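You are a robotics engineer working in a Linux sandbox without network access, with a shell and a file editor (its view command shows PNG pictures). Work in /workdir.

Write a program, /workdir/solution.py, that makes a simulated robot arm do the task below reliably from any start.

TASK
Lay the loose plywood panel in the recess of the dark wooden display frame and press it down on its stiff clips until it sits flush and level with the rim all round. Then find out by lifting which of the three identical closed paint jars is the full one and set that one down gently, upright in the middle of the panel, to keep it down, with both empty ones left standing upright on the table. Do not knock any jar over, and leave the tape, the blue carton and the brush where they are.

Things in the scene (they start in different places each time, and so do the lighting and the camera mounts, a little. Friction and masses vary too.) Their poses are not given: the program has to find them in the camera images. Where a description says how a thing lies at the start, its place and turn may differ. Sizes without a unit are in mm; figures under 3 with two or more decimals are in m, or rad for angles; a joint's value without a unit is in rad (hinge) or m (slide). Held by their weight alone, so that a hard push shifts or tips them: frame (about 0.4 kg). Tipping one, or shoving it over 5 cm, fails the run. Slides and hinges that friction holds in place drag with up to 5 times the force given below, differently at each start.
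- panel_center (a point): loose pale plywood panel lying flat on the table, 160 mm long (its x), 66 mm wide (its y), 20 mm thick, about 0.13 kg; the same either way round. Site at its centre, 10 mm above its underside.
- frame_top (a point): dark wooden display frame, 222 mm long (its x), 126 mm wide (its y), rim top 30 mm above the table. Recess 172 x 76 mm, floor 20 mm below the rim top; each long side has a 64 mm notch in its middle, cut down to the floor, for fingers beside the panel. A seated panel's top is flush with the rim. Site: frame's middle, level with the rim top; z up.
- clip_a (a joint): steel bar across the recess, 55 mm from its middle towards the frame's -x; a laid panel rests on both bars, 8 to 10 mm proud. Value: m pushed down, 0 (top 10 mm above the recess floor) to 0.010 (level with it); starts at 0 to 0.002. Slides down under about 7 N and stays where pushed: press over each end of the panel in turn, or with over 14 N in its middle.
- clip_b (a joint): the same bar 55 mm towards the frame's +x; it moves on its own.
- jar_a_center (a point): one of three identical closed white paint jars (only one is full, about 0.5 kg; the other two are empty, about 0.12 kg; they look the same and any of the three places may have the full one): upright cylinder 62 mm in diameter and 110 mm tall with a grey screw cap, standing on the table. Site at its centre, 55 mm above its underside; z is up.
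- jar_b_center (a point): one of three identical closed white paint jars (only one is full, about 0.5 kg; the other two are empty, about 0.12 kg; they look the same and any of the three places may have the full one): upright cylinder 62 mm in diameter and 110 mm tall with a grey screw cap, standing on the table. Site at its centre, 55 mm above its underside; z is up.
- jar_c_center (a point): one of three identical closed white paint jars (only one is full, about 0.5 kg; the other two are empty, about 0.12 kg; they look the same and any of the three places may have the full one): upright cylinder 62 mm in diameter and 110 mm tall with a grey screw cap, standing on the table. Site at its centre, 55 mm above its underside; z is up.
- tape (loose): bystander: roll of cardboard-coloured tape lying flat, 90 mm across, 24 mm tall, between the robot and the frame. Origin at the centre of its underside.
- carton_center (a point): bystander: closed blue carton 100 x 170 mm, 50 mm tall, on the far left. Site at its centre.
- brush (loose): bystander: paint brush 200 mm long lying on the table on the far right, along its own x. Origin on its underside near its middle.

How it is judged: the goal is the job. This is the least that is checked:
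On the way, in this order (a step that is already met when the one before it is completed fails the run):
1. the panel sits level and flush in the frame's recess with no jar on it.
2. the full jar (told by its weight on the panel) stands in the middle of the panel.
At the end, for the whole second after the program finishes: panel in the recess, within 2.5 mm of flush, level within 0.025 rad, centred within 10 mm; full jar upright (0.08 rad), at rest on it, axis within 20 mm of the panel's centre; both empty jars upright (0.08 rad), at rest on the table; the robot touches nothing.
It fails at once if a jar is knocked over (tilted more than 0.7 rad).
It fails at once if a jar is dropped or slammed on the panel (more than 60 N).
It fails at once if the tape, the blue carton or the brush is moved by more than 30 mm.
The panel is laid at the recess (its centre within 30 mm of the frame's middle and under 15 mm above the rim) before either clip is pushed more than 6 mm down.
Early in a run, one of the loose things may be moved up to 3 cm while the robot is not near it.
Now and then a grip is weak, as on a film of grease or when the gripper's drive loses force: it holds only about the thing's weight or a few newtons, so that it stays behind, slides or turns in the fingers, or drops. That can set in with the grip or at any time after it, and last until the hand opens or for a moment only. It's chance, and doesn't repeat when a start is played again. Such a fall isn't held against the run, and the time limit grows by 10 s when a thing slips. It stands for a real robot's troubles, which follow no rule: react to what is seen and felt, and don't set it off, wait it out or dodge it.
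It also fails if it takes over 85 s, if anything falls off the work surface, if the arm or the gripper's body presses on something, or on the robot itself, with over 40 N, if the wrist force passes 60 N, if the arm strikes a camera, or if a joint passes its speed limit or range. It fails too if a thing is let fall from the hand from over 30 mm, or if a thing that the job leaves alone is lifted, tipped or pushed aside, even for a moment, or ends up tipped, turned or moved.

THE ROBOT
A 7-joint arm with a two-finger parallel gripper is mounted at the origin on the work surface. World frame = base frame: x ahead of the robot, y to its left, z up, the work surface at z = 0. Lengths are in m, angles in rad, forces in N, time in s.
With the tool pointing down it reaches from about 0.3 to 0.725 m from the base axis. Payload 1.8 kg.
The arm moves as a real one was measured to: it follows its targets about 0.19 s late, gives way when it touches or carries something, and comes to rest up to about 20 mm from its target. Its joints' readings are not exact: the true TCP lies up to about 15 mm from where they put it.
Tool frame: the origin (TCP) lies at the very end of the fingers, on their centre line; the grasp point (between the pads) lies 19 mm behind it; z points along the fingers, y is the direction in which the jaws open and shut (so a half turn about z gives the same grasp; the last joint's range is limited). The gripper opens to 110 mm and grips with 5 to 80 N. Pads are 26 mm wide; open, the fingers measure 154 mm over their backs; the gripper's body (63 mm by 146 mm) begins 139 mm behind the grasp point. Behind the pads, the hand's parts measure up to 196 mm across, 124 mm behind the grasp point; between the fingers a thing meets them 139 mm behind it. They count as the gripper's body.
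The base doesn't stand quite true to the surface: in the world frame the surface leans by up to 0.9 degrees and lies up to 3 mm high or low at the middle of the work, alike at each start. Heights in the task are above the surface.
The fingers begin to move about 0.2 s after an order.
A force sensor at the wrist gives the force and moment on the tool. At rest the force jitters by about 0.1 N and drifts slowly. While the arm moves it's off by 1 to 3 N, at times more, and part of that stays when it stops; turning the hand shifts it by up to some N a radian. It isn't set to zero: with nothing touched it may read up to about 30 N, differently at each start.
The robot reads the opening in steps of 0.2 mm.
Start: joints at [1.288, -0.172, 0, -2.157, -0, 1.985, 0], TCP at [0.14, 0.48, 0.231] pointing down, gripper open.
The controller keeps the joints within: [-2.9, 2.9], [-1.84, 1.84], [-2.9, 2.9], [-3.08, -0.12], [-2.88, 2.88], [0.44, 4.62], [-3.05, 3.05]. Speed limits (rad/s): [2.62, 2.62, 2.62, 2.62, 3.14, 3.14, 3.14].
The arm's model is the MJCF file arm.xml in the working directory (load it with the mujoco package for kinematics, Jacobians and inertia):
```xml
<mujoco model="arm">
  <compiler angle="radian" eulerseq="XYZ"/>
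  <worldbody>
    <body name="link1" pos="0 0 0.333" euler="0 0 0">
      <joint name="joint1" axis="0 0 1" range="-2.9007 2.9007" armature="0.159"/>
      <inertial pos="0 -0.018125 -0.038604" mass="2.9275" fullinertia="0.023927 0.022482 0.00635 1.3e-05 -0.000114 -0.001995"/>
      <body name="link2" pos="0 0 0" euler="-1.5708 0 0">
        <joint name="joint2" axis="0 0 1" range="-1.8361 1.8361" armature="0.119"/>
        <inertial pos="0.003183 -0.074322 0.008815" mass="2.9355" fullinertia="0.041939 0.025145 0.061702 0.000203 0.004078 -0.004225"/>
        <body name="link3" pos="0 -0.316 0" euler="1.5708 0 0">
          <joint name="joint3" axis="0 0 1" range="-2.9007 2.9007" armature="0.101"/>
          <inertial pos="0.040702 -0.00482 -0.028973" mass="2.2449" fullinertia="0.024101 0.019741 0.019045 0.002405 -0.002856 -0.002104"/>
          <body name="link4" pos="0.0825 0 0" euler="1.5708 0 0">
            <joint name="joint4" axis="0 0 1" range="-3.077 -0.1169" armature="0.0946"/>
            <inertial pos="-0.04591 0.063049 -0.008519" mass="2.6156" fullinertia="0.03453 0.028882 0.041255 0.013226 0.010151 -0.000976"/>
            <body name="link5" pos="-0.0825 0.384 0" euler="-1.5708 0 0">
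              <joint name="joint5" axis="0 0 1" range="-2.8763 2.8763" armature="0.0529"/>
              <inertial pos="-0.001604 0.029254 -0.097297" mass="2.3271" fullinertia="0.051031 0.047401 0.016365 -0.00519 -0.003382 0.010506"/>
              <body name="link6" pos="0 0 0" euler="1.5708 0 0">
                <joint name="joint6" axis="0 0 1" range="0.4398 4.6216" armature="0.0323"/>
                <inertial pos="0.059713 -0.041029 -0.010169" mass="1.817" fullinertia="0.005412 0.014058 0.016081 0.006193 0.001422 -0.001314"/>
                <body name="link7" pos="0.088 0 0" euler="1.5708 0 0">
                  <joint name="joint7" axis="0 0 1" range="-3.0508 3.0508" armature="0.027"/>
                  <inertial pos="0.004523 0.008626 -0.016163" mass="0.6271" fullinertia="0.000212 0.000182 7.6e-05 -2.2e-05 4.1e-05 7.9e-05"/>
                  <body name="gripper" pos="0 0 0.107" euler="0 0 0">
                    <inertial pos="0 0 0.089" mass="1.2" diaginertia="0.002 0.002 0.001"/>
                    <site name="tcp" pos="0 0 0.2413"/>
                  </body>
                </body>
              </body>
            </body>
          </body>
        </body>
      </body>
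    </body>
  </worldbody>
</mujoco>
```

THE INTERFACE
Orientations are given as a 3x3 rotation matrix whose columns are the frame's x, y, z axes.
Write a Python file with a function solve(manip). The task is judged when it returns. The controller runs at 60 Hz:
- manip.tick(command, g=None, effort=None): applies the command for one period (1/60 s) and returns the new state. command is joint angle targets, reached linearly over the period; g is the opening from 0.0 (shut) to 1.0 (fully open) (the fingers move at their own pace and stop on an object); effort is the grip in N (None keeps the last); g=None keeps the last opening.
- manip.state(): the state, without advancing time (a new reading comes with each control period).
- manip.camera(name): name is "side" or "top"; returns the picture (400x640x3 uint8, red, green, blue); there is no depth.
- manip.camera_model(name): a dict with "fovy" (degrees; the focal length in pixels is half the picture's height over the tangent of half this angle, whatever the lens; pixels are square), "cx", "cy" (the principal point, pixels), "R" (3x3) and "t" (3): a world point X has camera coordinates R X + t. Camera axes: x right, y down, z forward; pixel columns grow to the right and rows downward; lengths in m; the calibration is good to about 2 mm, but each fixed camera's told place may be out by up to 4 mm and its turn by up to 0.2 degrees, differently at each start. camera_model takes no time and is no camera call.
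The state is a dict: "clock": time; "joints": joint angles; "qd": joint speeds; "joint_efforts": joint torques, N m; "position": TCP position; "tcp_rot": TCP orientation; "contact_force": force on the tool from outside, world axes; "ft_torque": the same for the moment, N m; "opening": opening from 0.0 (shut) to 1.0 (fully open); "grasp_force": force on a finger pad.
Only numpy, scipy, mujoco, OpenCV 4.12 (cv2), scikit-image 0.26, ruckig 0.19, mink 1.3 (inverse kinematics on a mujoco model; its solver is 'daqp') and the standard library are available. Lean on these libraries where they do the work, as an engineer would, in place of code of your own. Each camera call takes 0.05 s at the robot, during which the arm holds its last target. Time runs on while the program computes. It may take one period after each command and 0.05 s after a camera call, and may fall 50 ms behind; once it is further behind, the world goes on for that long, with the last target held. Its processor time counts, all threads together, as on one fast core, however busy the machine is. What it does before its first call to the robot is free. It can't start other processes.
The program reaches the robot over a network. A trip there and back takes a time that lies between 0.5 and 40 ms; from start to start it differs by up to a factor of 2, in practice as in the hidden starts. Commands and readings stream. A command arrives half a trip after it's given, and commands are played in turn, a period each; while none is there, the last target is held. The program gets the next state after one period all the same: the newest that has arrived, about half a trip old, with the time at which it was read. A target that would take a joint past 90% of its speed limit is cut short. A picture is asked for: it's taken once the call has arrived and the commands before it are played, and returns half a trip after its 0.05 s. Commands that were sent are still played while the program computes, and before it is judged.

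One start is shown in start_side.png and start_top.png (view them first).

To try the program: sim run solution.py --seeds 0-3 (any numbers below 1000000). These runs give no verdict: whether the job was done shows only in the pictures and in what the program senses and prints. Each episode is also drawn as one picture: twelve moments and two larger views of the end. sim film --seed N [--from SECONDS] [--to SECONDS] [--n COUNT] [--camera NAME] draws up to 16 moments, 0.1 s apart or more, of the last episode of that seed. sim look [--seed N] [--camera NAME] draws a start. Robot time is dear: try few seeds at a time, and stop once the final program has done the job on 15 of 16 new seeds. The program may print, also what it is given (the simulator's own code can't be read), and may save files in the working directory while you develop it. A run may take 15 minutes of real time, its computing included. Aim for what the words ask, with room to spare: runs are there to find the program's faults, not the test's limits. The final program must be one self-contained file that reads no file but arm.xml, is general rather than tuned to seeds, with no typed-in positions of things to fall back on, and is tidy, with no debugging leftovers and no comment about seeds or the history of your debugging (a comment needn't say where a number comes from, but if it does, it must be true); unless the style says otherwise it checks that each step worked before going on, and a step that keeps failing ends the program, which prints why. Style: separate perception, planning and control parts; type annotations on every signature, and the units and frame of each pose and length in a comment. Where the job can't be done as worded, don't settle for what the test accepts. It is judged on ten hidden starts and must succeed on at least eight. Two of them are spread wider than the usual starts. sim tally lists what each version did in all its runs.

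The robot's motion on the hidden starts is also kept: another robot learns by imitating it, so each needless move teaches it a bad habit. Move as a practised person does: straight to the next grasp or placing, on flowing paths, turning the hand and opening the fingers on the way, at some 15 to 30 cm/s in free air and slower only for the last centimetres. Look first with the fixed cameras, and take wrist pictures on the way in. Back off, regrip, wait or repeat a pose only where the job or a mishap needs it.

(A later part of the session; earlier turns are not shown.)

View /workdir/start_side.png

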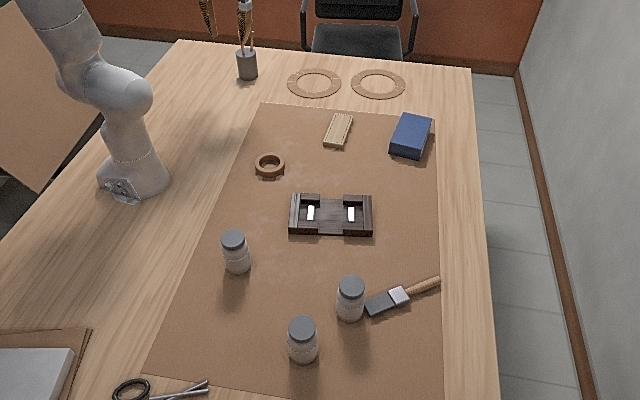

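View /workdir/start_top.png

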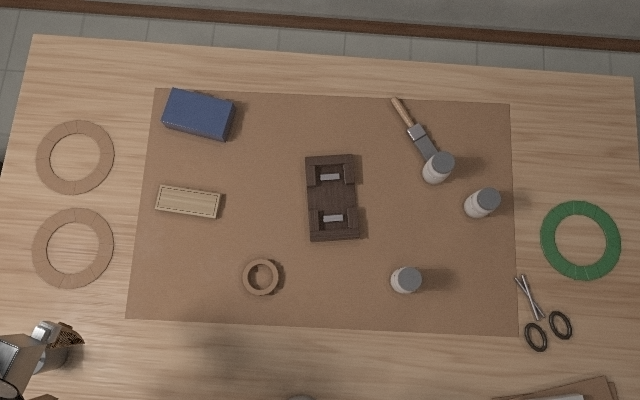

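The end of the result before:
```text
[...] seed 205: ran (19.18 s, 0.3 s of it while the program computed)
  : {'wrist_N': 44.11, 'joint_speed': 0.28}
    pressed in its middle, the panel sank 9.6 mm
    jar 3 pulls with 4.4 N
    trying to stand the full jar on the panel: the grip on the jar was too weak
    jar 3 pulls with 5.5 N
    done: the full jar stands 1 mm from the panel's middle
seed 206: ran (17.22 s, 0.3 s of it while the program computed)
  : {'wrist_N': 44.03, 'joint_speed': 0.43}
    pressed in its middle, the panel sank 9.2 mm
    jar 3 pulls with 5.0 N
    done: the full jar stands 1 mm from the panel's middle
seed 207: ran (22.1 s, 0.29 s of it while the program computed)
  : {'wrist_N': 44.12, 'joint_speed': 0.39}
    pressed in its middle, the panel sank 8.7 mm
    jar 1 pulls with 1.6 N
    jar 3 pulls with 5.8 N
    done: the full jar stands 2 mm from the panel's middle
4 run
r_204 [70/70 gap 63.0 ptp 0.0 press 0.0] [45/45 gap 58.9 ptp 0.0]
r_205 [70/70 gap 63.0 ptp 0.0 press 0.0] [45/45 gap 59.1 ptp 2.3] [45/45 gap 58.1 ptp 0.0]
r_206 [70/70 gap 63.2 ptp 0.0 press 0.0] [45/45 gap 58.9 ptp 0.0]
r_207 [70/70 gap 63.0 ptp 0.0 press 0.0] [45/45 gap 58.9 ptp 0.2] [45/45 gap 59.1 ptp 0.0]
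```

```bash
cd /workdir && sim run solution.py --seeds 208-211
```

```text
seed 208: ran (29.13 s, 0.32 s of it while the program computed)
  peaks (forces smoothed over 0.04 s; joint_speed as a share of its limit): {'wrist_N': 43.68, 'joint_speed': 0.32}
  printed:
    pressed in its middle, the panel sank 9.1 mm
    jar 3 pulls with 1.2 N
    jar 2 pulls with 1.0 N
    jar 1 pulls with 6.4 N
    done: the full jar stands 3 mm from the panel's middle
seed 209: ran (23.51 s, 0.31 s of it while the program computed)
  peaks (forces smoothed over 0.04 s; joint_speed as a share of its limit): {'wrist_N': 44.0, 'joint_speed': 0.47}
  printed:
    pressed in its middle, the panel sank 9.9 mm
    jar 3 pulls with 1.0 N
    jar 1 pulls with 5.4 N
    done: the full jar stands 4 mm from the panel's middle
seed 210: ran (16.97 s, 0.32 s of it while the program computed)
  peaks (forces smoothed over 0.04 s; joint_speed as a share of its limit): {'wrist_N': 43.4, 'joint_speed': 0.3}
  printed:
    pressed in its middle, the panel sank 9.8 mm
    jar 1 pulls with 5.8 N
    done: the full jar stands 2 mm from the panel's middle
seed 211: ran (33.7 s, 0.29 s of it while the program computed)
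  peaks (forces smoothed over 0.04 s; joint_speed as a share of its limit): {'wrist_N': 44.75, 'joint_speed': 0.45}
  printed:
    pressed in its middle, the panel sank 8.6 mm
    jar 3 pulls with 0.0 N
    trying to stand the full jar on the panel: the grip on the jar was too weak
    jar 3 pulls with 1.3 N
    jar 2 pulls with -0.3 N
    trying to stand the full jar on the panel: the grip on the jar was too weak
    jar 2 pulls with 1.3 N
    jar 1 pulls with 5.7 N
    done: the full jar stands 4 mm from the panel's middle
seed 208 drawn, picture: /workdir/pics/film_160_208.png
seed 209 drawn, picture: /workdir/pics/film_160_209.png
seed 210 drawn, picture: /workdir/pics/film_160_210.png
seed 211 drawn, picture: /workdir/pics/film_160_211.png
4 run
```

View /workdir/pics/film_160_208.png

View /workdir/pics/film_160_211.png

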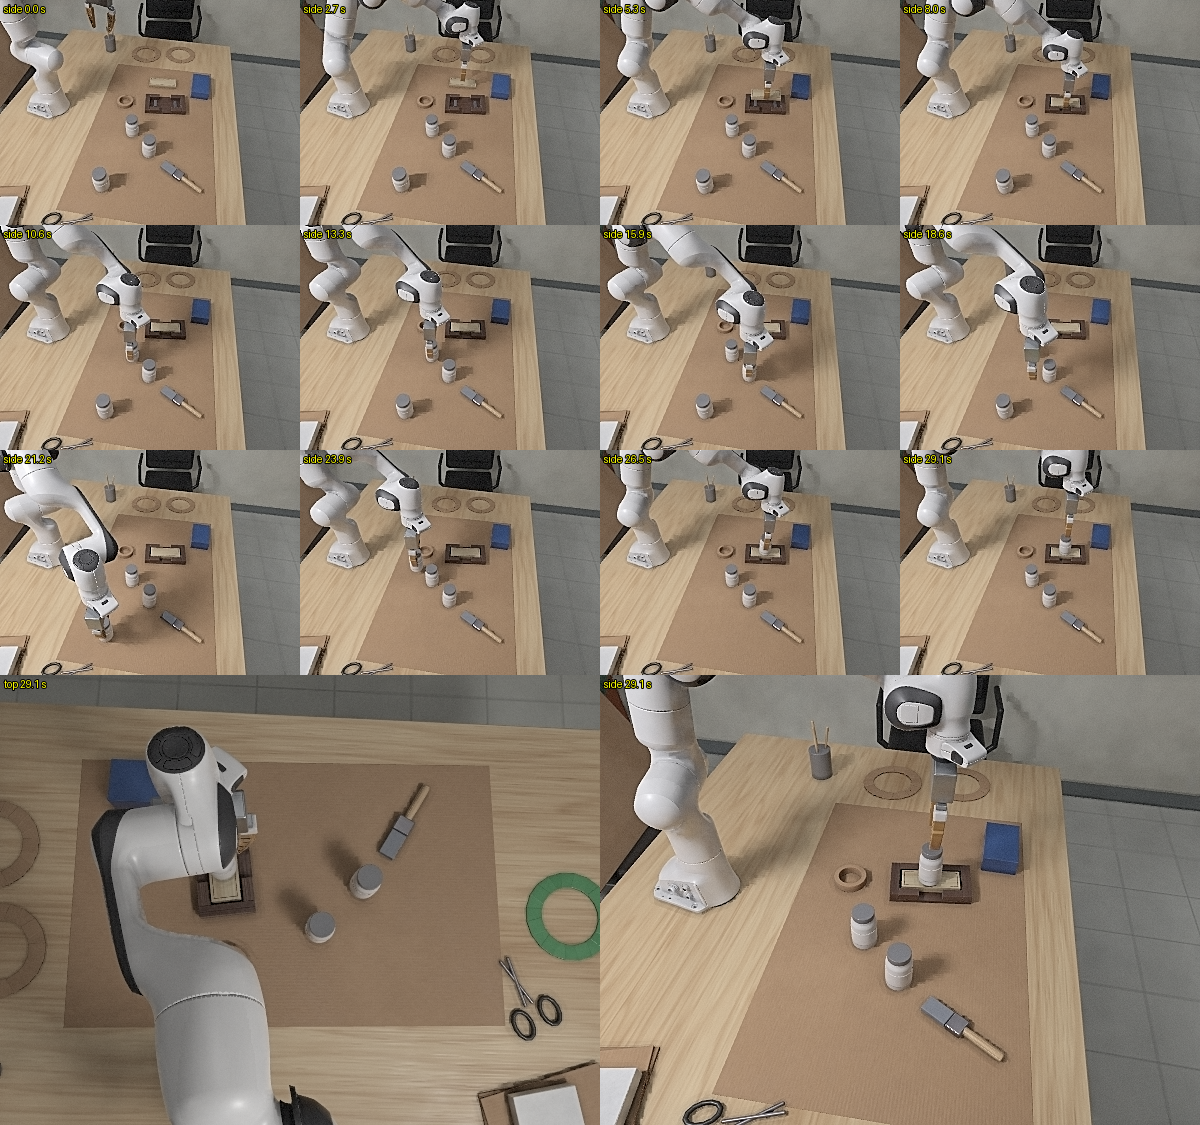

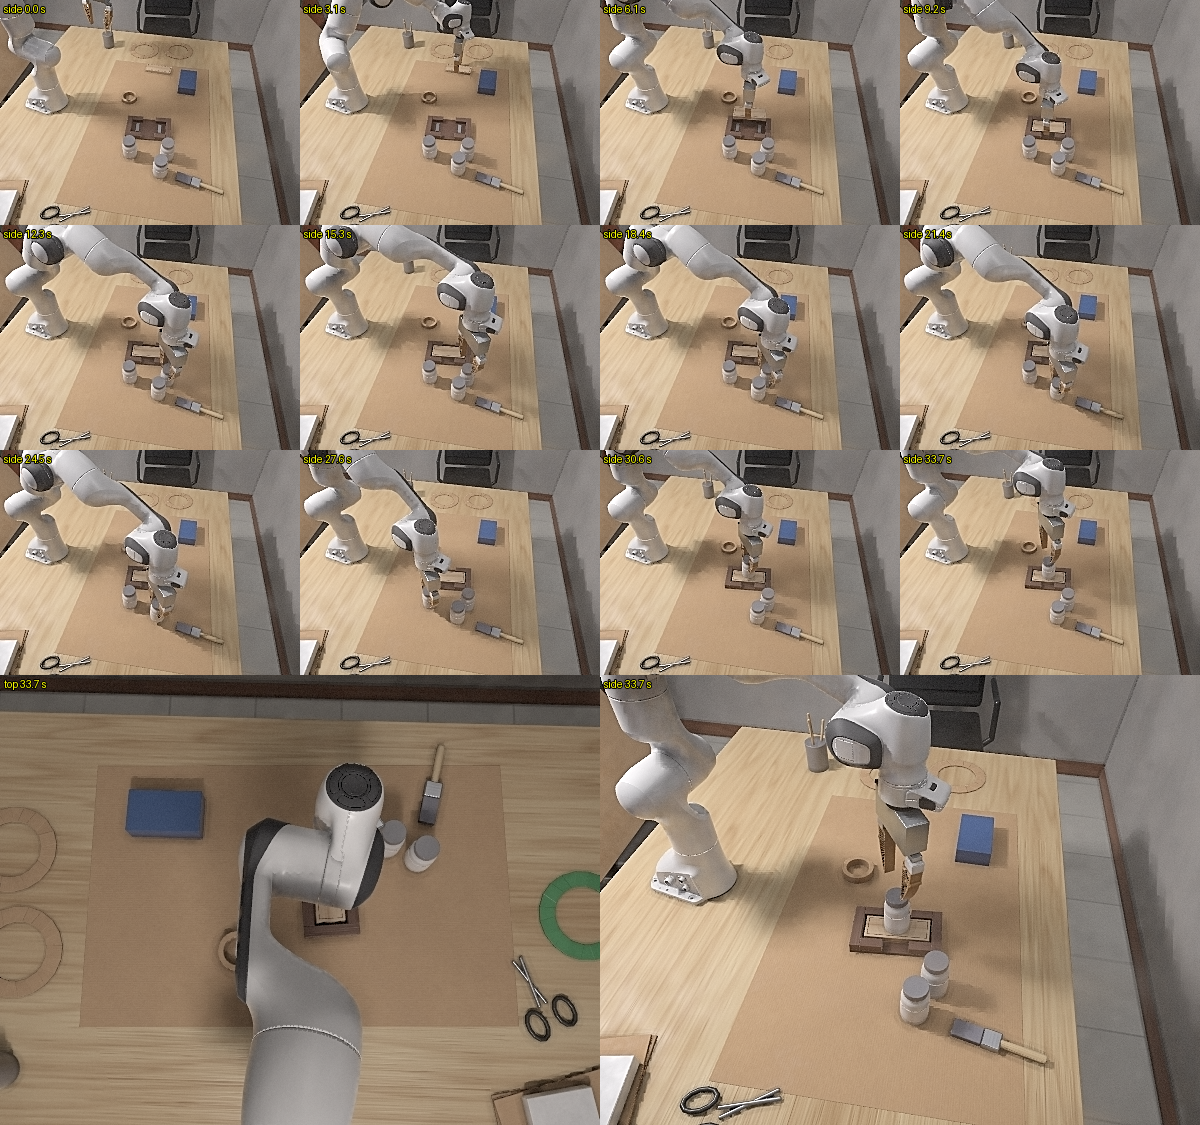

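```bash
cd /workdir && sim run solution.py --seeds 212-215 | grep -v printed; sim run solution.py --seeds 216-219 | grep -v printed
```

```text
seed 212: ran (26.67 s, 0.29 s of it while the program computed)
  peaks (forces smoothed over 0.04 s; joint_speed as a share of its limit): {'wrist_N': 43.38, 'joint_speed': 0.41}
    pressed in its middle, the panel sank 9.6 mm
    jar 2 pulls with 1.3 N
    jar 3 pulls with 0.9 N
    jar 1 pulls with 5.0 N
    done: the full jar stands 1 mm from the panel's middle
seed 213: ran (18.22 s, 0.3 s of it while the program computed)
  peaks (forces smoothed over 0.04 s; joint_speed as a share of its limit): {'wrist_N': 44.28, 'joint_speed': 0.28}
    trying to seat the panel: the grip gave way
    pressed in its middle, the panel sank 9.2 mm
    jar 1 pulls with 5.6 N
    done: the full jar stands 1 mm from the panel's middle
seed 214: ran (25.45 s, 0.33 s of it while the program computed)
  peaks (forces smoothed over 0.04 s; joint_speed as a share of its limit): {'wrist_N': 44.84, 'joint_speed': 0.42}
    the panel is not seated for certain: pressing its ends
    jar 1 pulls with 5.0 N
    done: the full jar stands 1 mm from the panel's middle
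seed 215: ran (16.6 s, 0.3 s of it while the program computed)
  peaks (forces smoothed over 0.04 s; joint_speed as a share of its limit): {'wrist_N': 43.59, 'joint_speed': 0.22}
    pressed in its middle, the panel sank 9.5 mm
    jar 1 pulls with 5.8 N
    done: the full jar stands 2 mm from the panel's middle
seed 212 drawn, picture: /workdir/pics/film_164_212.png
seed 213 drawn, picture: /workdir/pics/film_164_213.png
seed 214 drawn, picture: /workdir/pics/film_164_214.png
seed 215 drawn, picture: /workdir/pics/film_164_215.png
4 run
seed 216: ran (33.57 s, 0.32 s of it while the program computed)
  peaks (forces smoothed over 0.04 s; joint_speed as a share of its limit): {'wrist_N': 44.27, 'joint_speed': 0.54}
    pressed in its middle, the panel sank 8.5 mm
    jar 1 pulls with 1.8 N
    jar 3 pulls with 1.2 N
    jar 2 pulls with 5.5 N
    trying to stand the full jar on the panel: the grip on the jar was too weak
    jar 2 pulls with 4.8 N
    done: the full jar stands 1 mm from the panel's middle
seed 217: ran (17.12 s, 0.28 s of it while the program computed)
  peaks (forces smoothed over 0.04 s; joint_speed as a share of its limit): {'wrist_N': 43.81, 'joint_speed': 0.35}
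    pressed in its middle, the panel sank 8.8 mm
    jar 1 pulls with 5.5 N
    done: the full jar stands 4 mm from the panel's middle
seed 218: ran (31.03 s, 0.3 s of it while the program computed)
  peaks (forces smoothed over 0.04 s; joint_speed as a share of its limit): {'wrist_N': 44.12, 'joint_speed': 0.45}
    pressed in its middle, the panel sank 9.4 mm
    jar 1 pulls with 1.4 N
    jar 2 pulls with 1.5 N
    trying to stand the full jar on the panel: the jar may not have left the table
    jar 2 pulls with 1.4 N
    jar 3 pulls with 5.3 N
    done: the full jar stands 2 mm from the panel's middle
seed 219: ran (27.89 s, 0.31 s of it while the program computed)
  peaks (forces smoothed over 0.04 s; joint_speed as a share of its limit): {'wrist_N': 44.21, 'joint_speed': 0.32}
    pressed in its middle, the panel sank 9.0 mm
    jar 1 pulls with 1.5 N
    jar 2 pulls with 5.5 N
    trying to stand the full jar on the panel: the grip on the jar was too weak
    jar 2 pulls with 5.6 N
    done: the full jar stands 3 mm from the panel's middle
seed 216 drawn, picture: /workdir/pics/film_168_216.png
seed 217 drawn, picture: /workdir/pics/film_168_217.png
seed 218 drawn, picture: /workdir/pics/film_168_218.png
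seed 219 drawn, picture: /workdir/pics/film_168_219.png
4 run
```

```bash
cd /workdir && python - <<'E'
import cv2,glob,numpy as np
for part in range(2):
    tiles=[]
    for s in range(204+8*part,212+8*part):
        im=cv2.imread(sorted(glob.glob(f"pics/film_*_{s}.png"))[-1])
        a=cv2.resize(im[:225,:300],(600,450))[100:450,130:480]; b=im[675:,600:][100:450,130:480]
        t=np.hstack([a,b]).copy(); cv2.putText(t,str(s),(5,20),0,.7,(0,255,255),2); tiles.append(t)
    cv2.imwrite(f"pics/ends{part}.png",np.vstack([np.hstack(tiles[i:i+2]) for i in range(0,8,2)]))
E
sim film --seed 214 --from 4 --to 17 --n 12 --camera side; cmp solution.py dev/v6.py && echo same; sim tally | tail -40
```

View /workdir/pics/ends0.png

View /workdir/pics/ends1.png

View /workdir/pics/part_4_214.png

```text
picture: /workdir/pics/part_4_214.png
same
versions 1-7: 128 runs
version 8, dev/logged.py: 8 runs, on seeds 12,16,105,108,130,133,167-168; peak wrist force 45 N, highest fall 4 mm, largest shift of a thing to be left alone 0 mm
version 9, dev/logged.py: 3 runs, on seeds 133,135,168; peak wrist force 44 N, highest fall 0 mm, largest shift of a thing to be left alone 0 mm
version 10, dev/logged.py: 3 runs, on seeds 20,135,156; peak wrist force 44 N, highest fall 0 mm, largest shift of a thing to be left alone 0 mm
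version 11, dev/injected.py: 1 runs, on seeds 21; peak wrist force 45 N, highest fall 0 mm, largest shift of a thing to be left alone 0 mm
version 12, dev/injected.py: 1 runs, on seeds 22; peak wrist force 44 N, highest fall 8 mm, largest shift of a thing to be left alone 0 mm
version 13, dev/injected.py: 1 runs, on seeds 23; peak wrist force 44 N, highest fall 0 mm, largest shift of a thing to be left alone 0 mm
version 14, dev/injected.py: 1 runs, on seeds 21; peak wrist force 45 N, highest fall 46 mm, largest shift of a thing to be left alone 0 mm
version 15, dev/injected.py: 1 runs, on seeds 17; peak wrist force 43 N, highest fall 15 mm, largest shift of a thing to be left alone 0 mm
version 16, dev/injected.py: 1 runs, on seeds 18; peak wrist force 44 N, highest fall 10 mm, largest shift of a thing to be left alone 0 mm
version 17, dev/logged.py: 4 runs, on seeds 200-203; peak wrist force 45 N, highest fall 0 mm, largest shift of a thing to be left alone 0 mm
version 18, dev/logged.py: 4 runs, on seeds 204-207; peak wrist force 44 N, highest fall 0 mm, largest shift of a thing to be left alone 0 mm
version 19, solution.py as it stands: 12 runs, on seeds 208-219; peak wrist force 45 N, highest fall 0 mm, largest shift of a thing to be left alone 0 mm
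```

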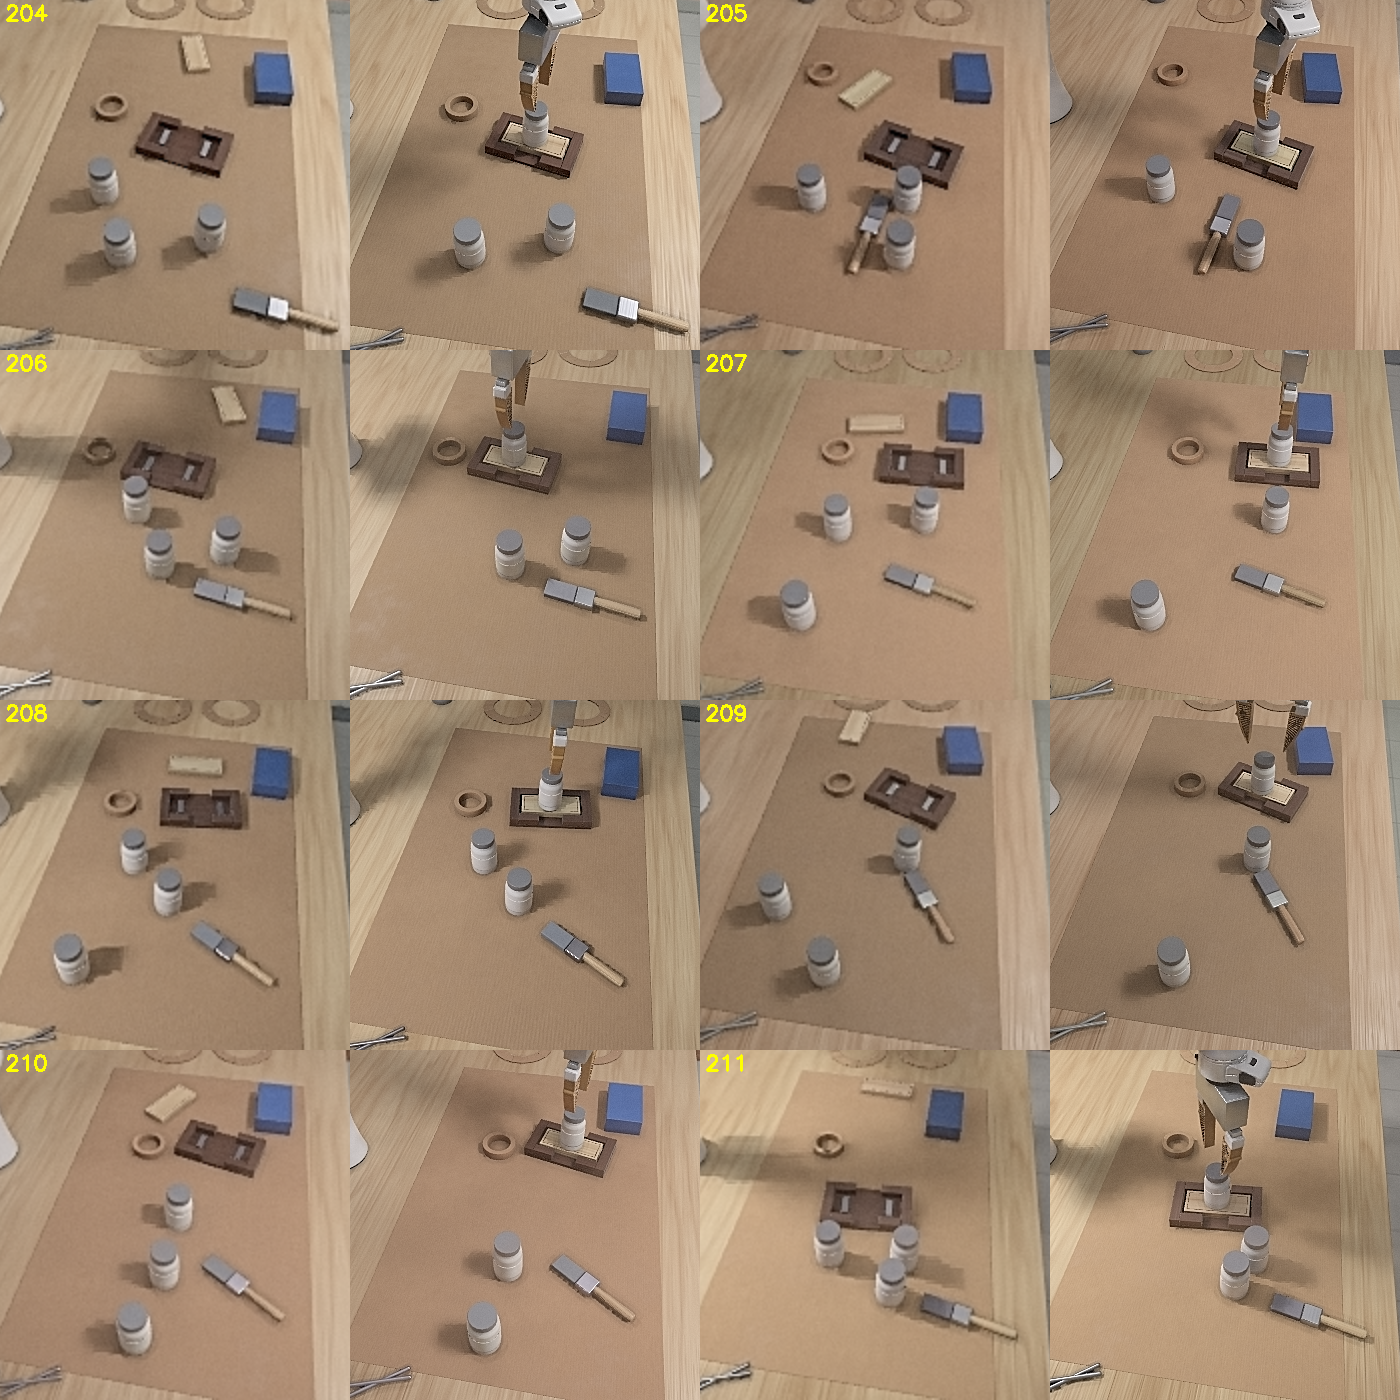

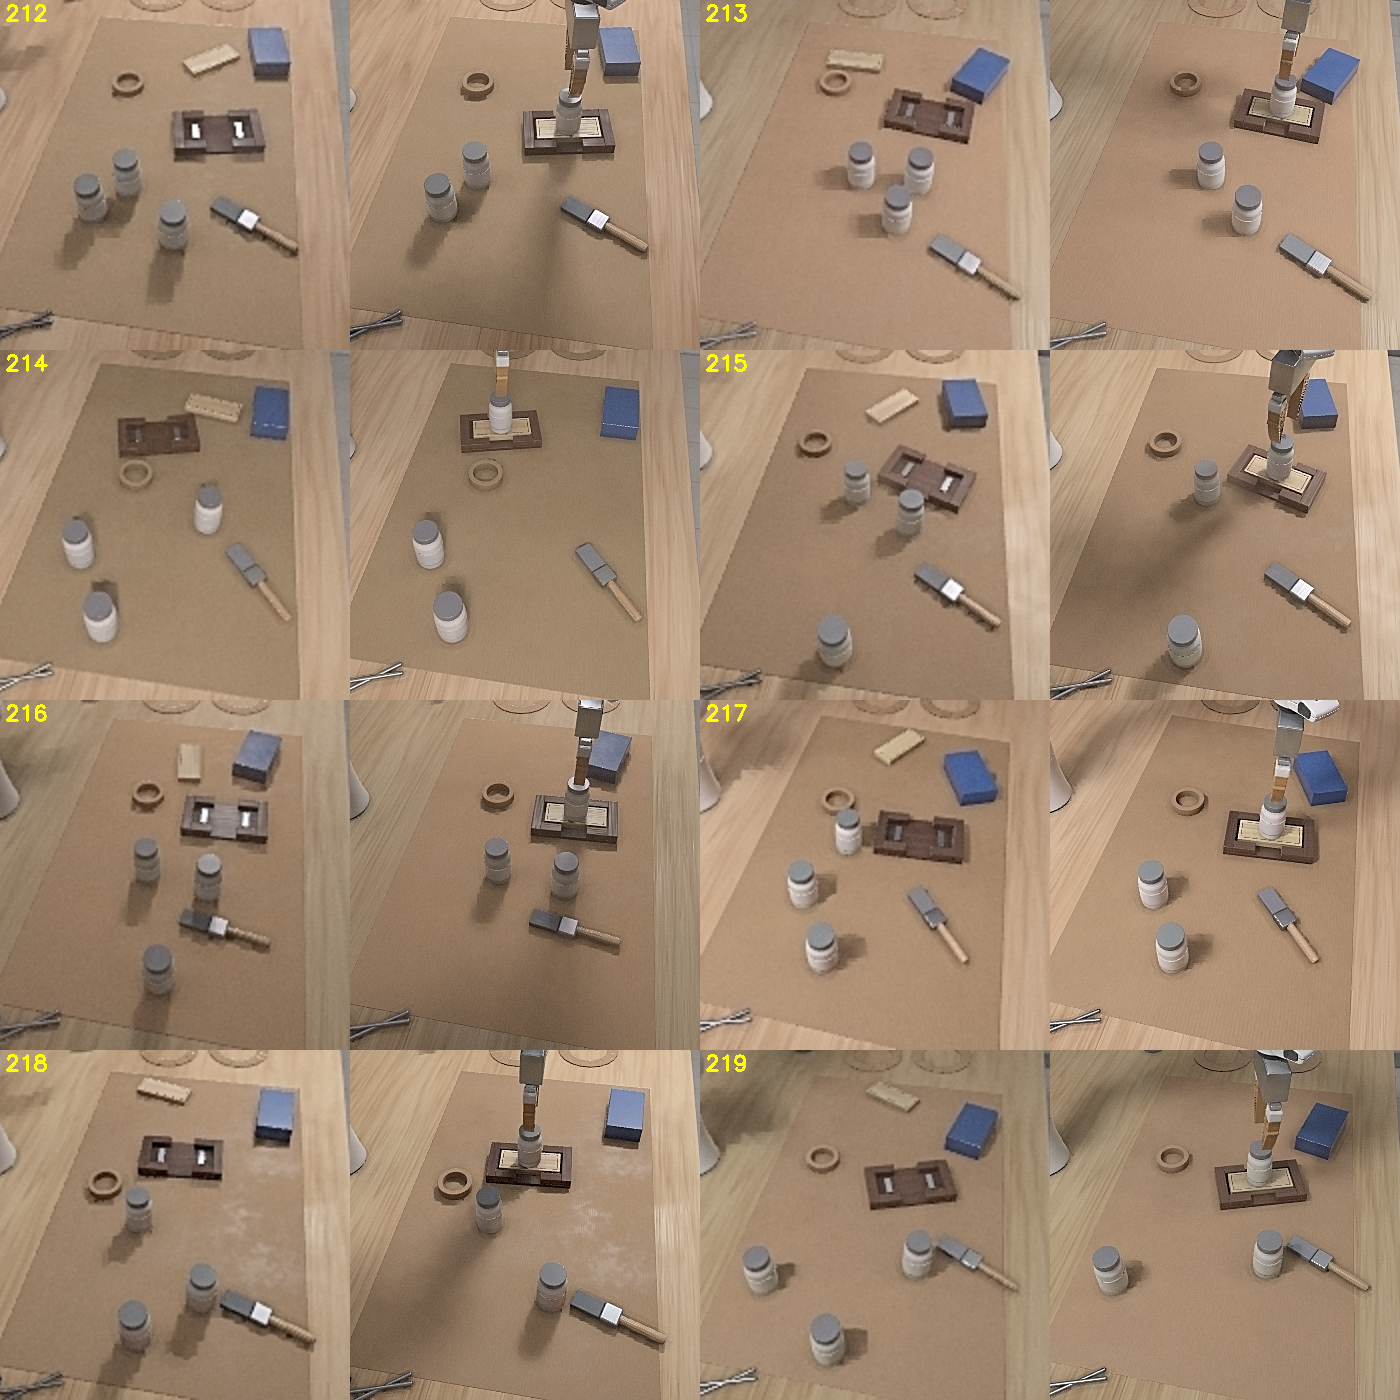

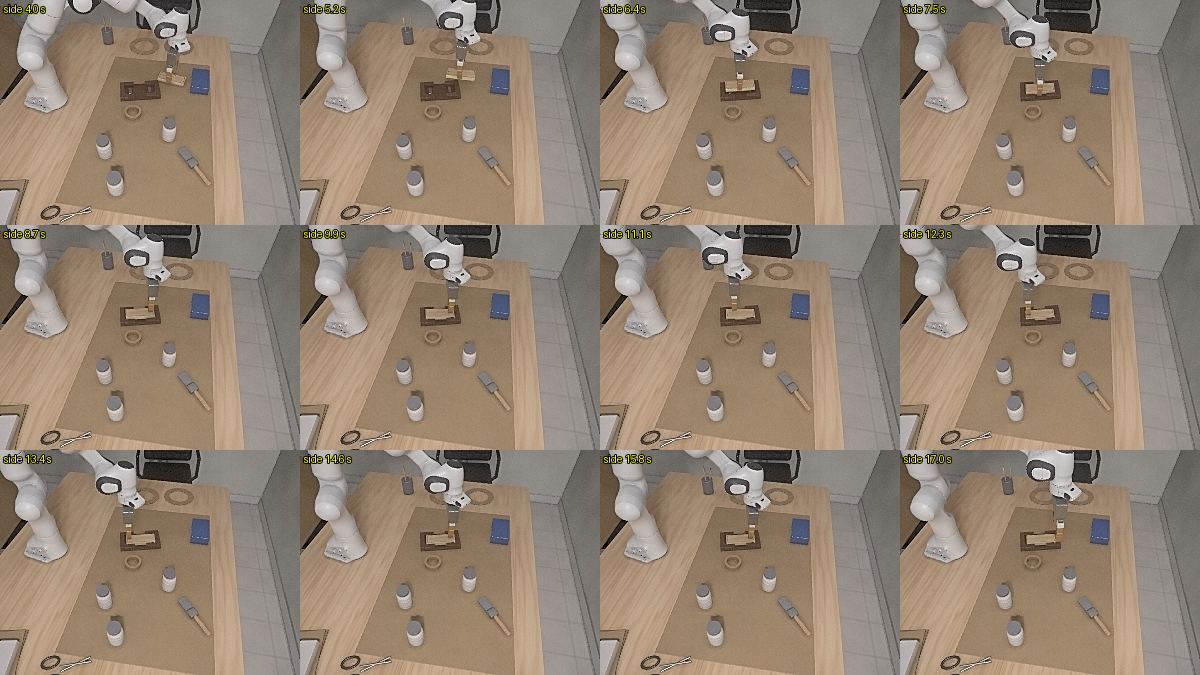

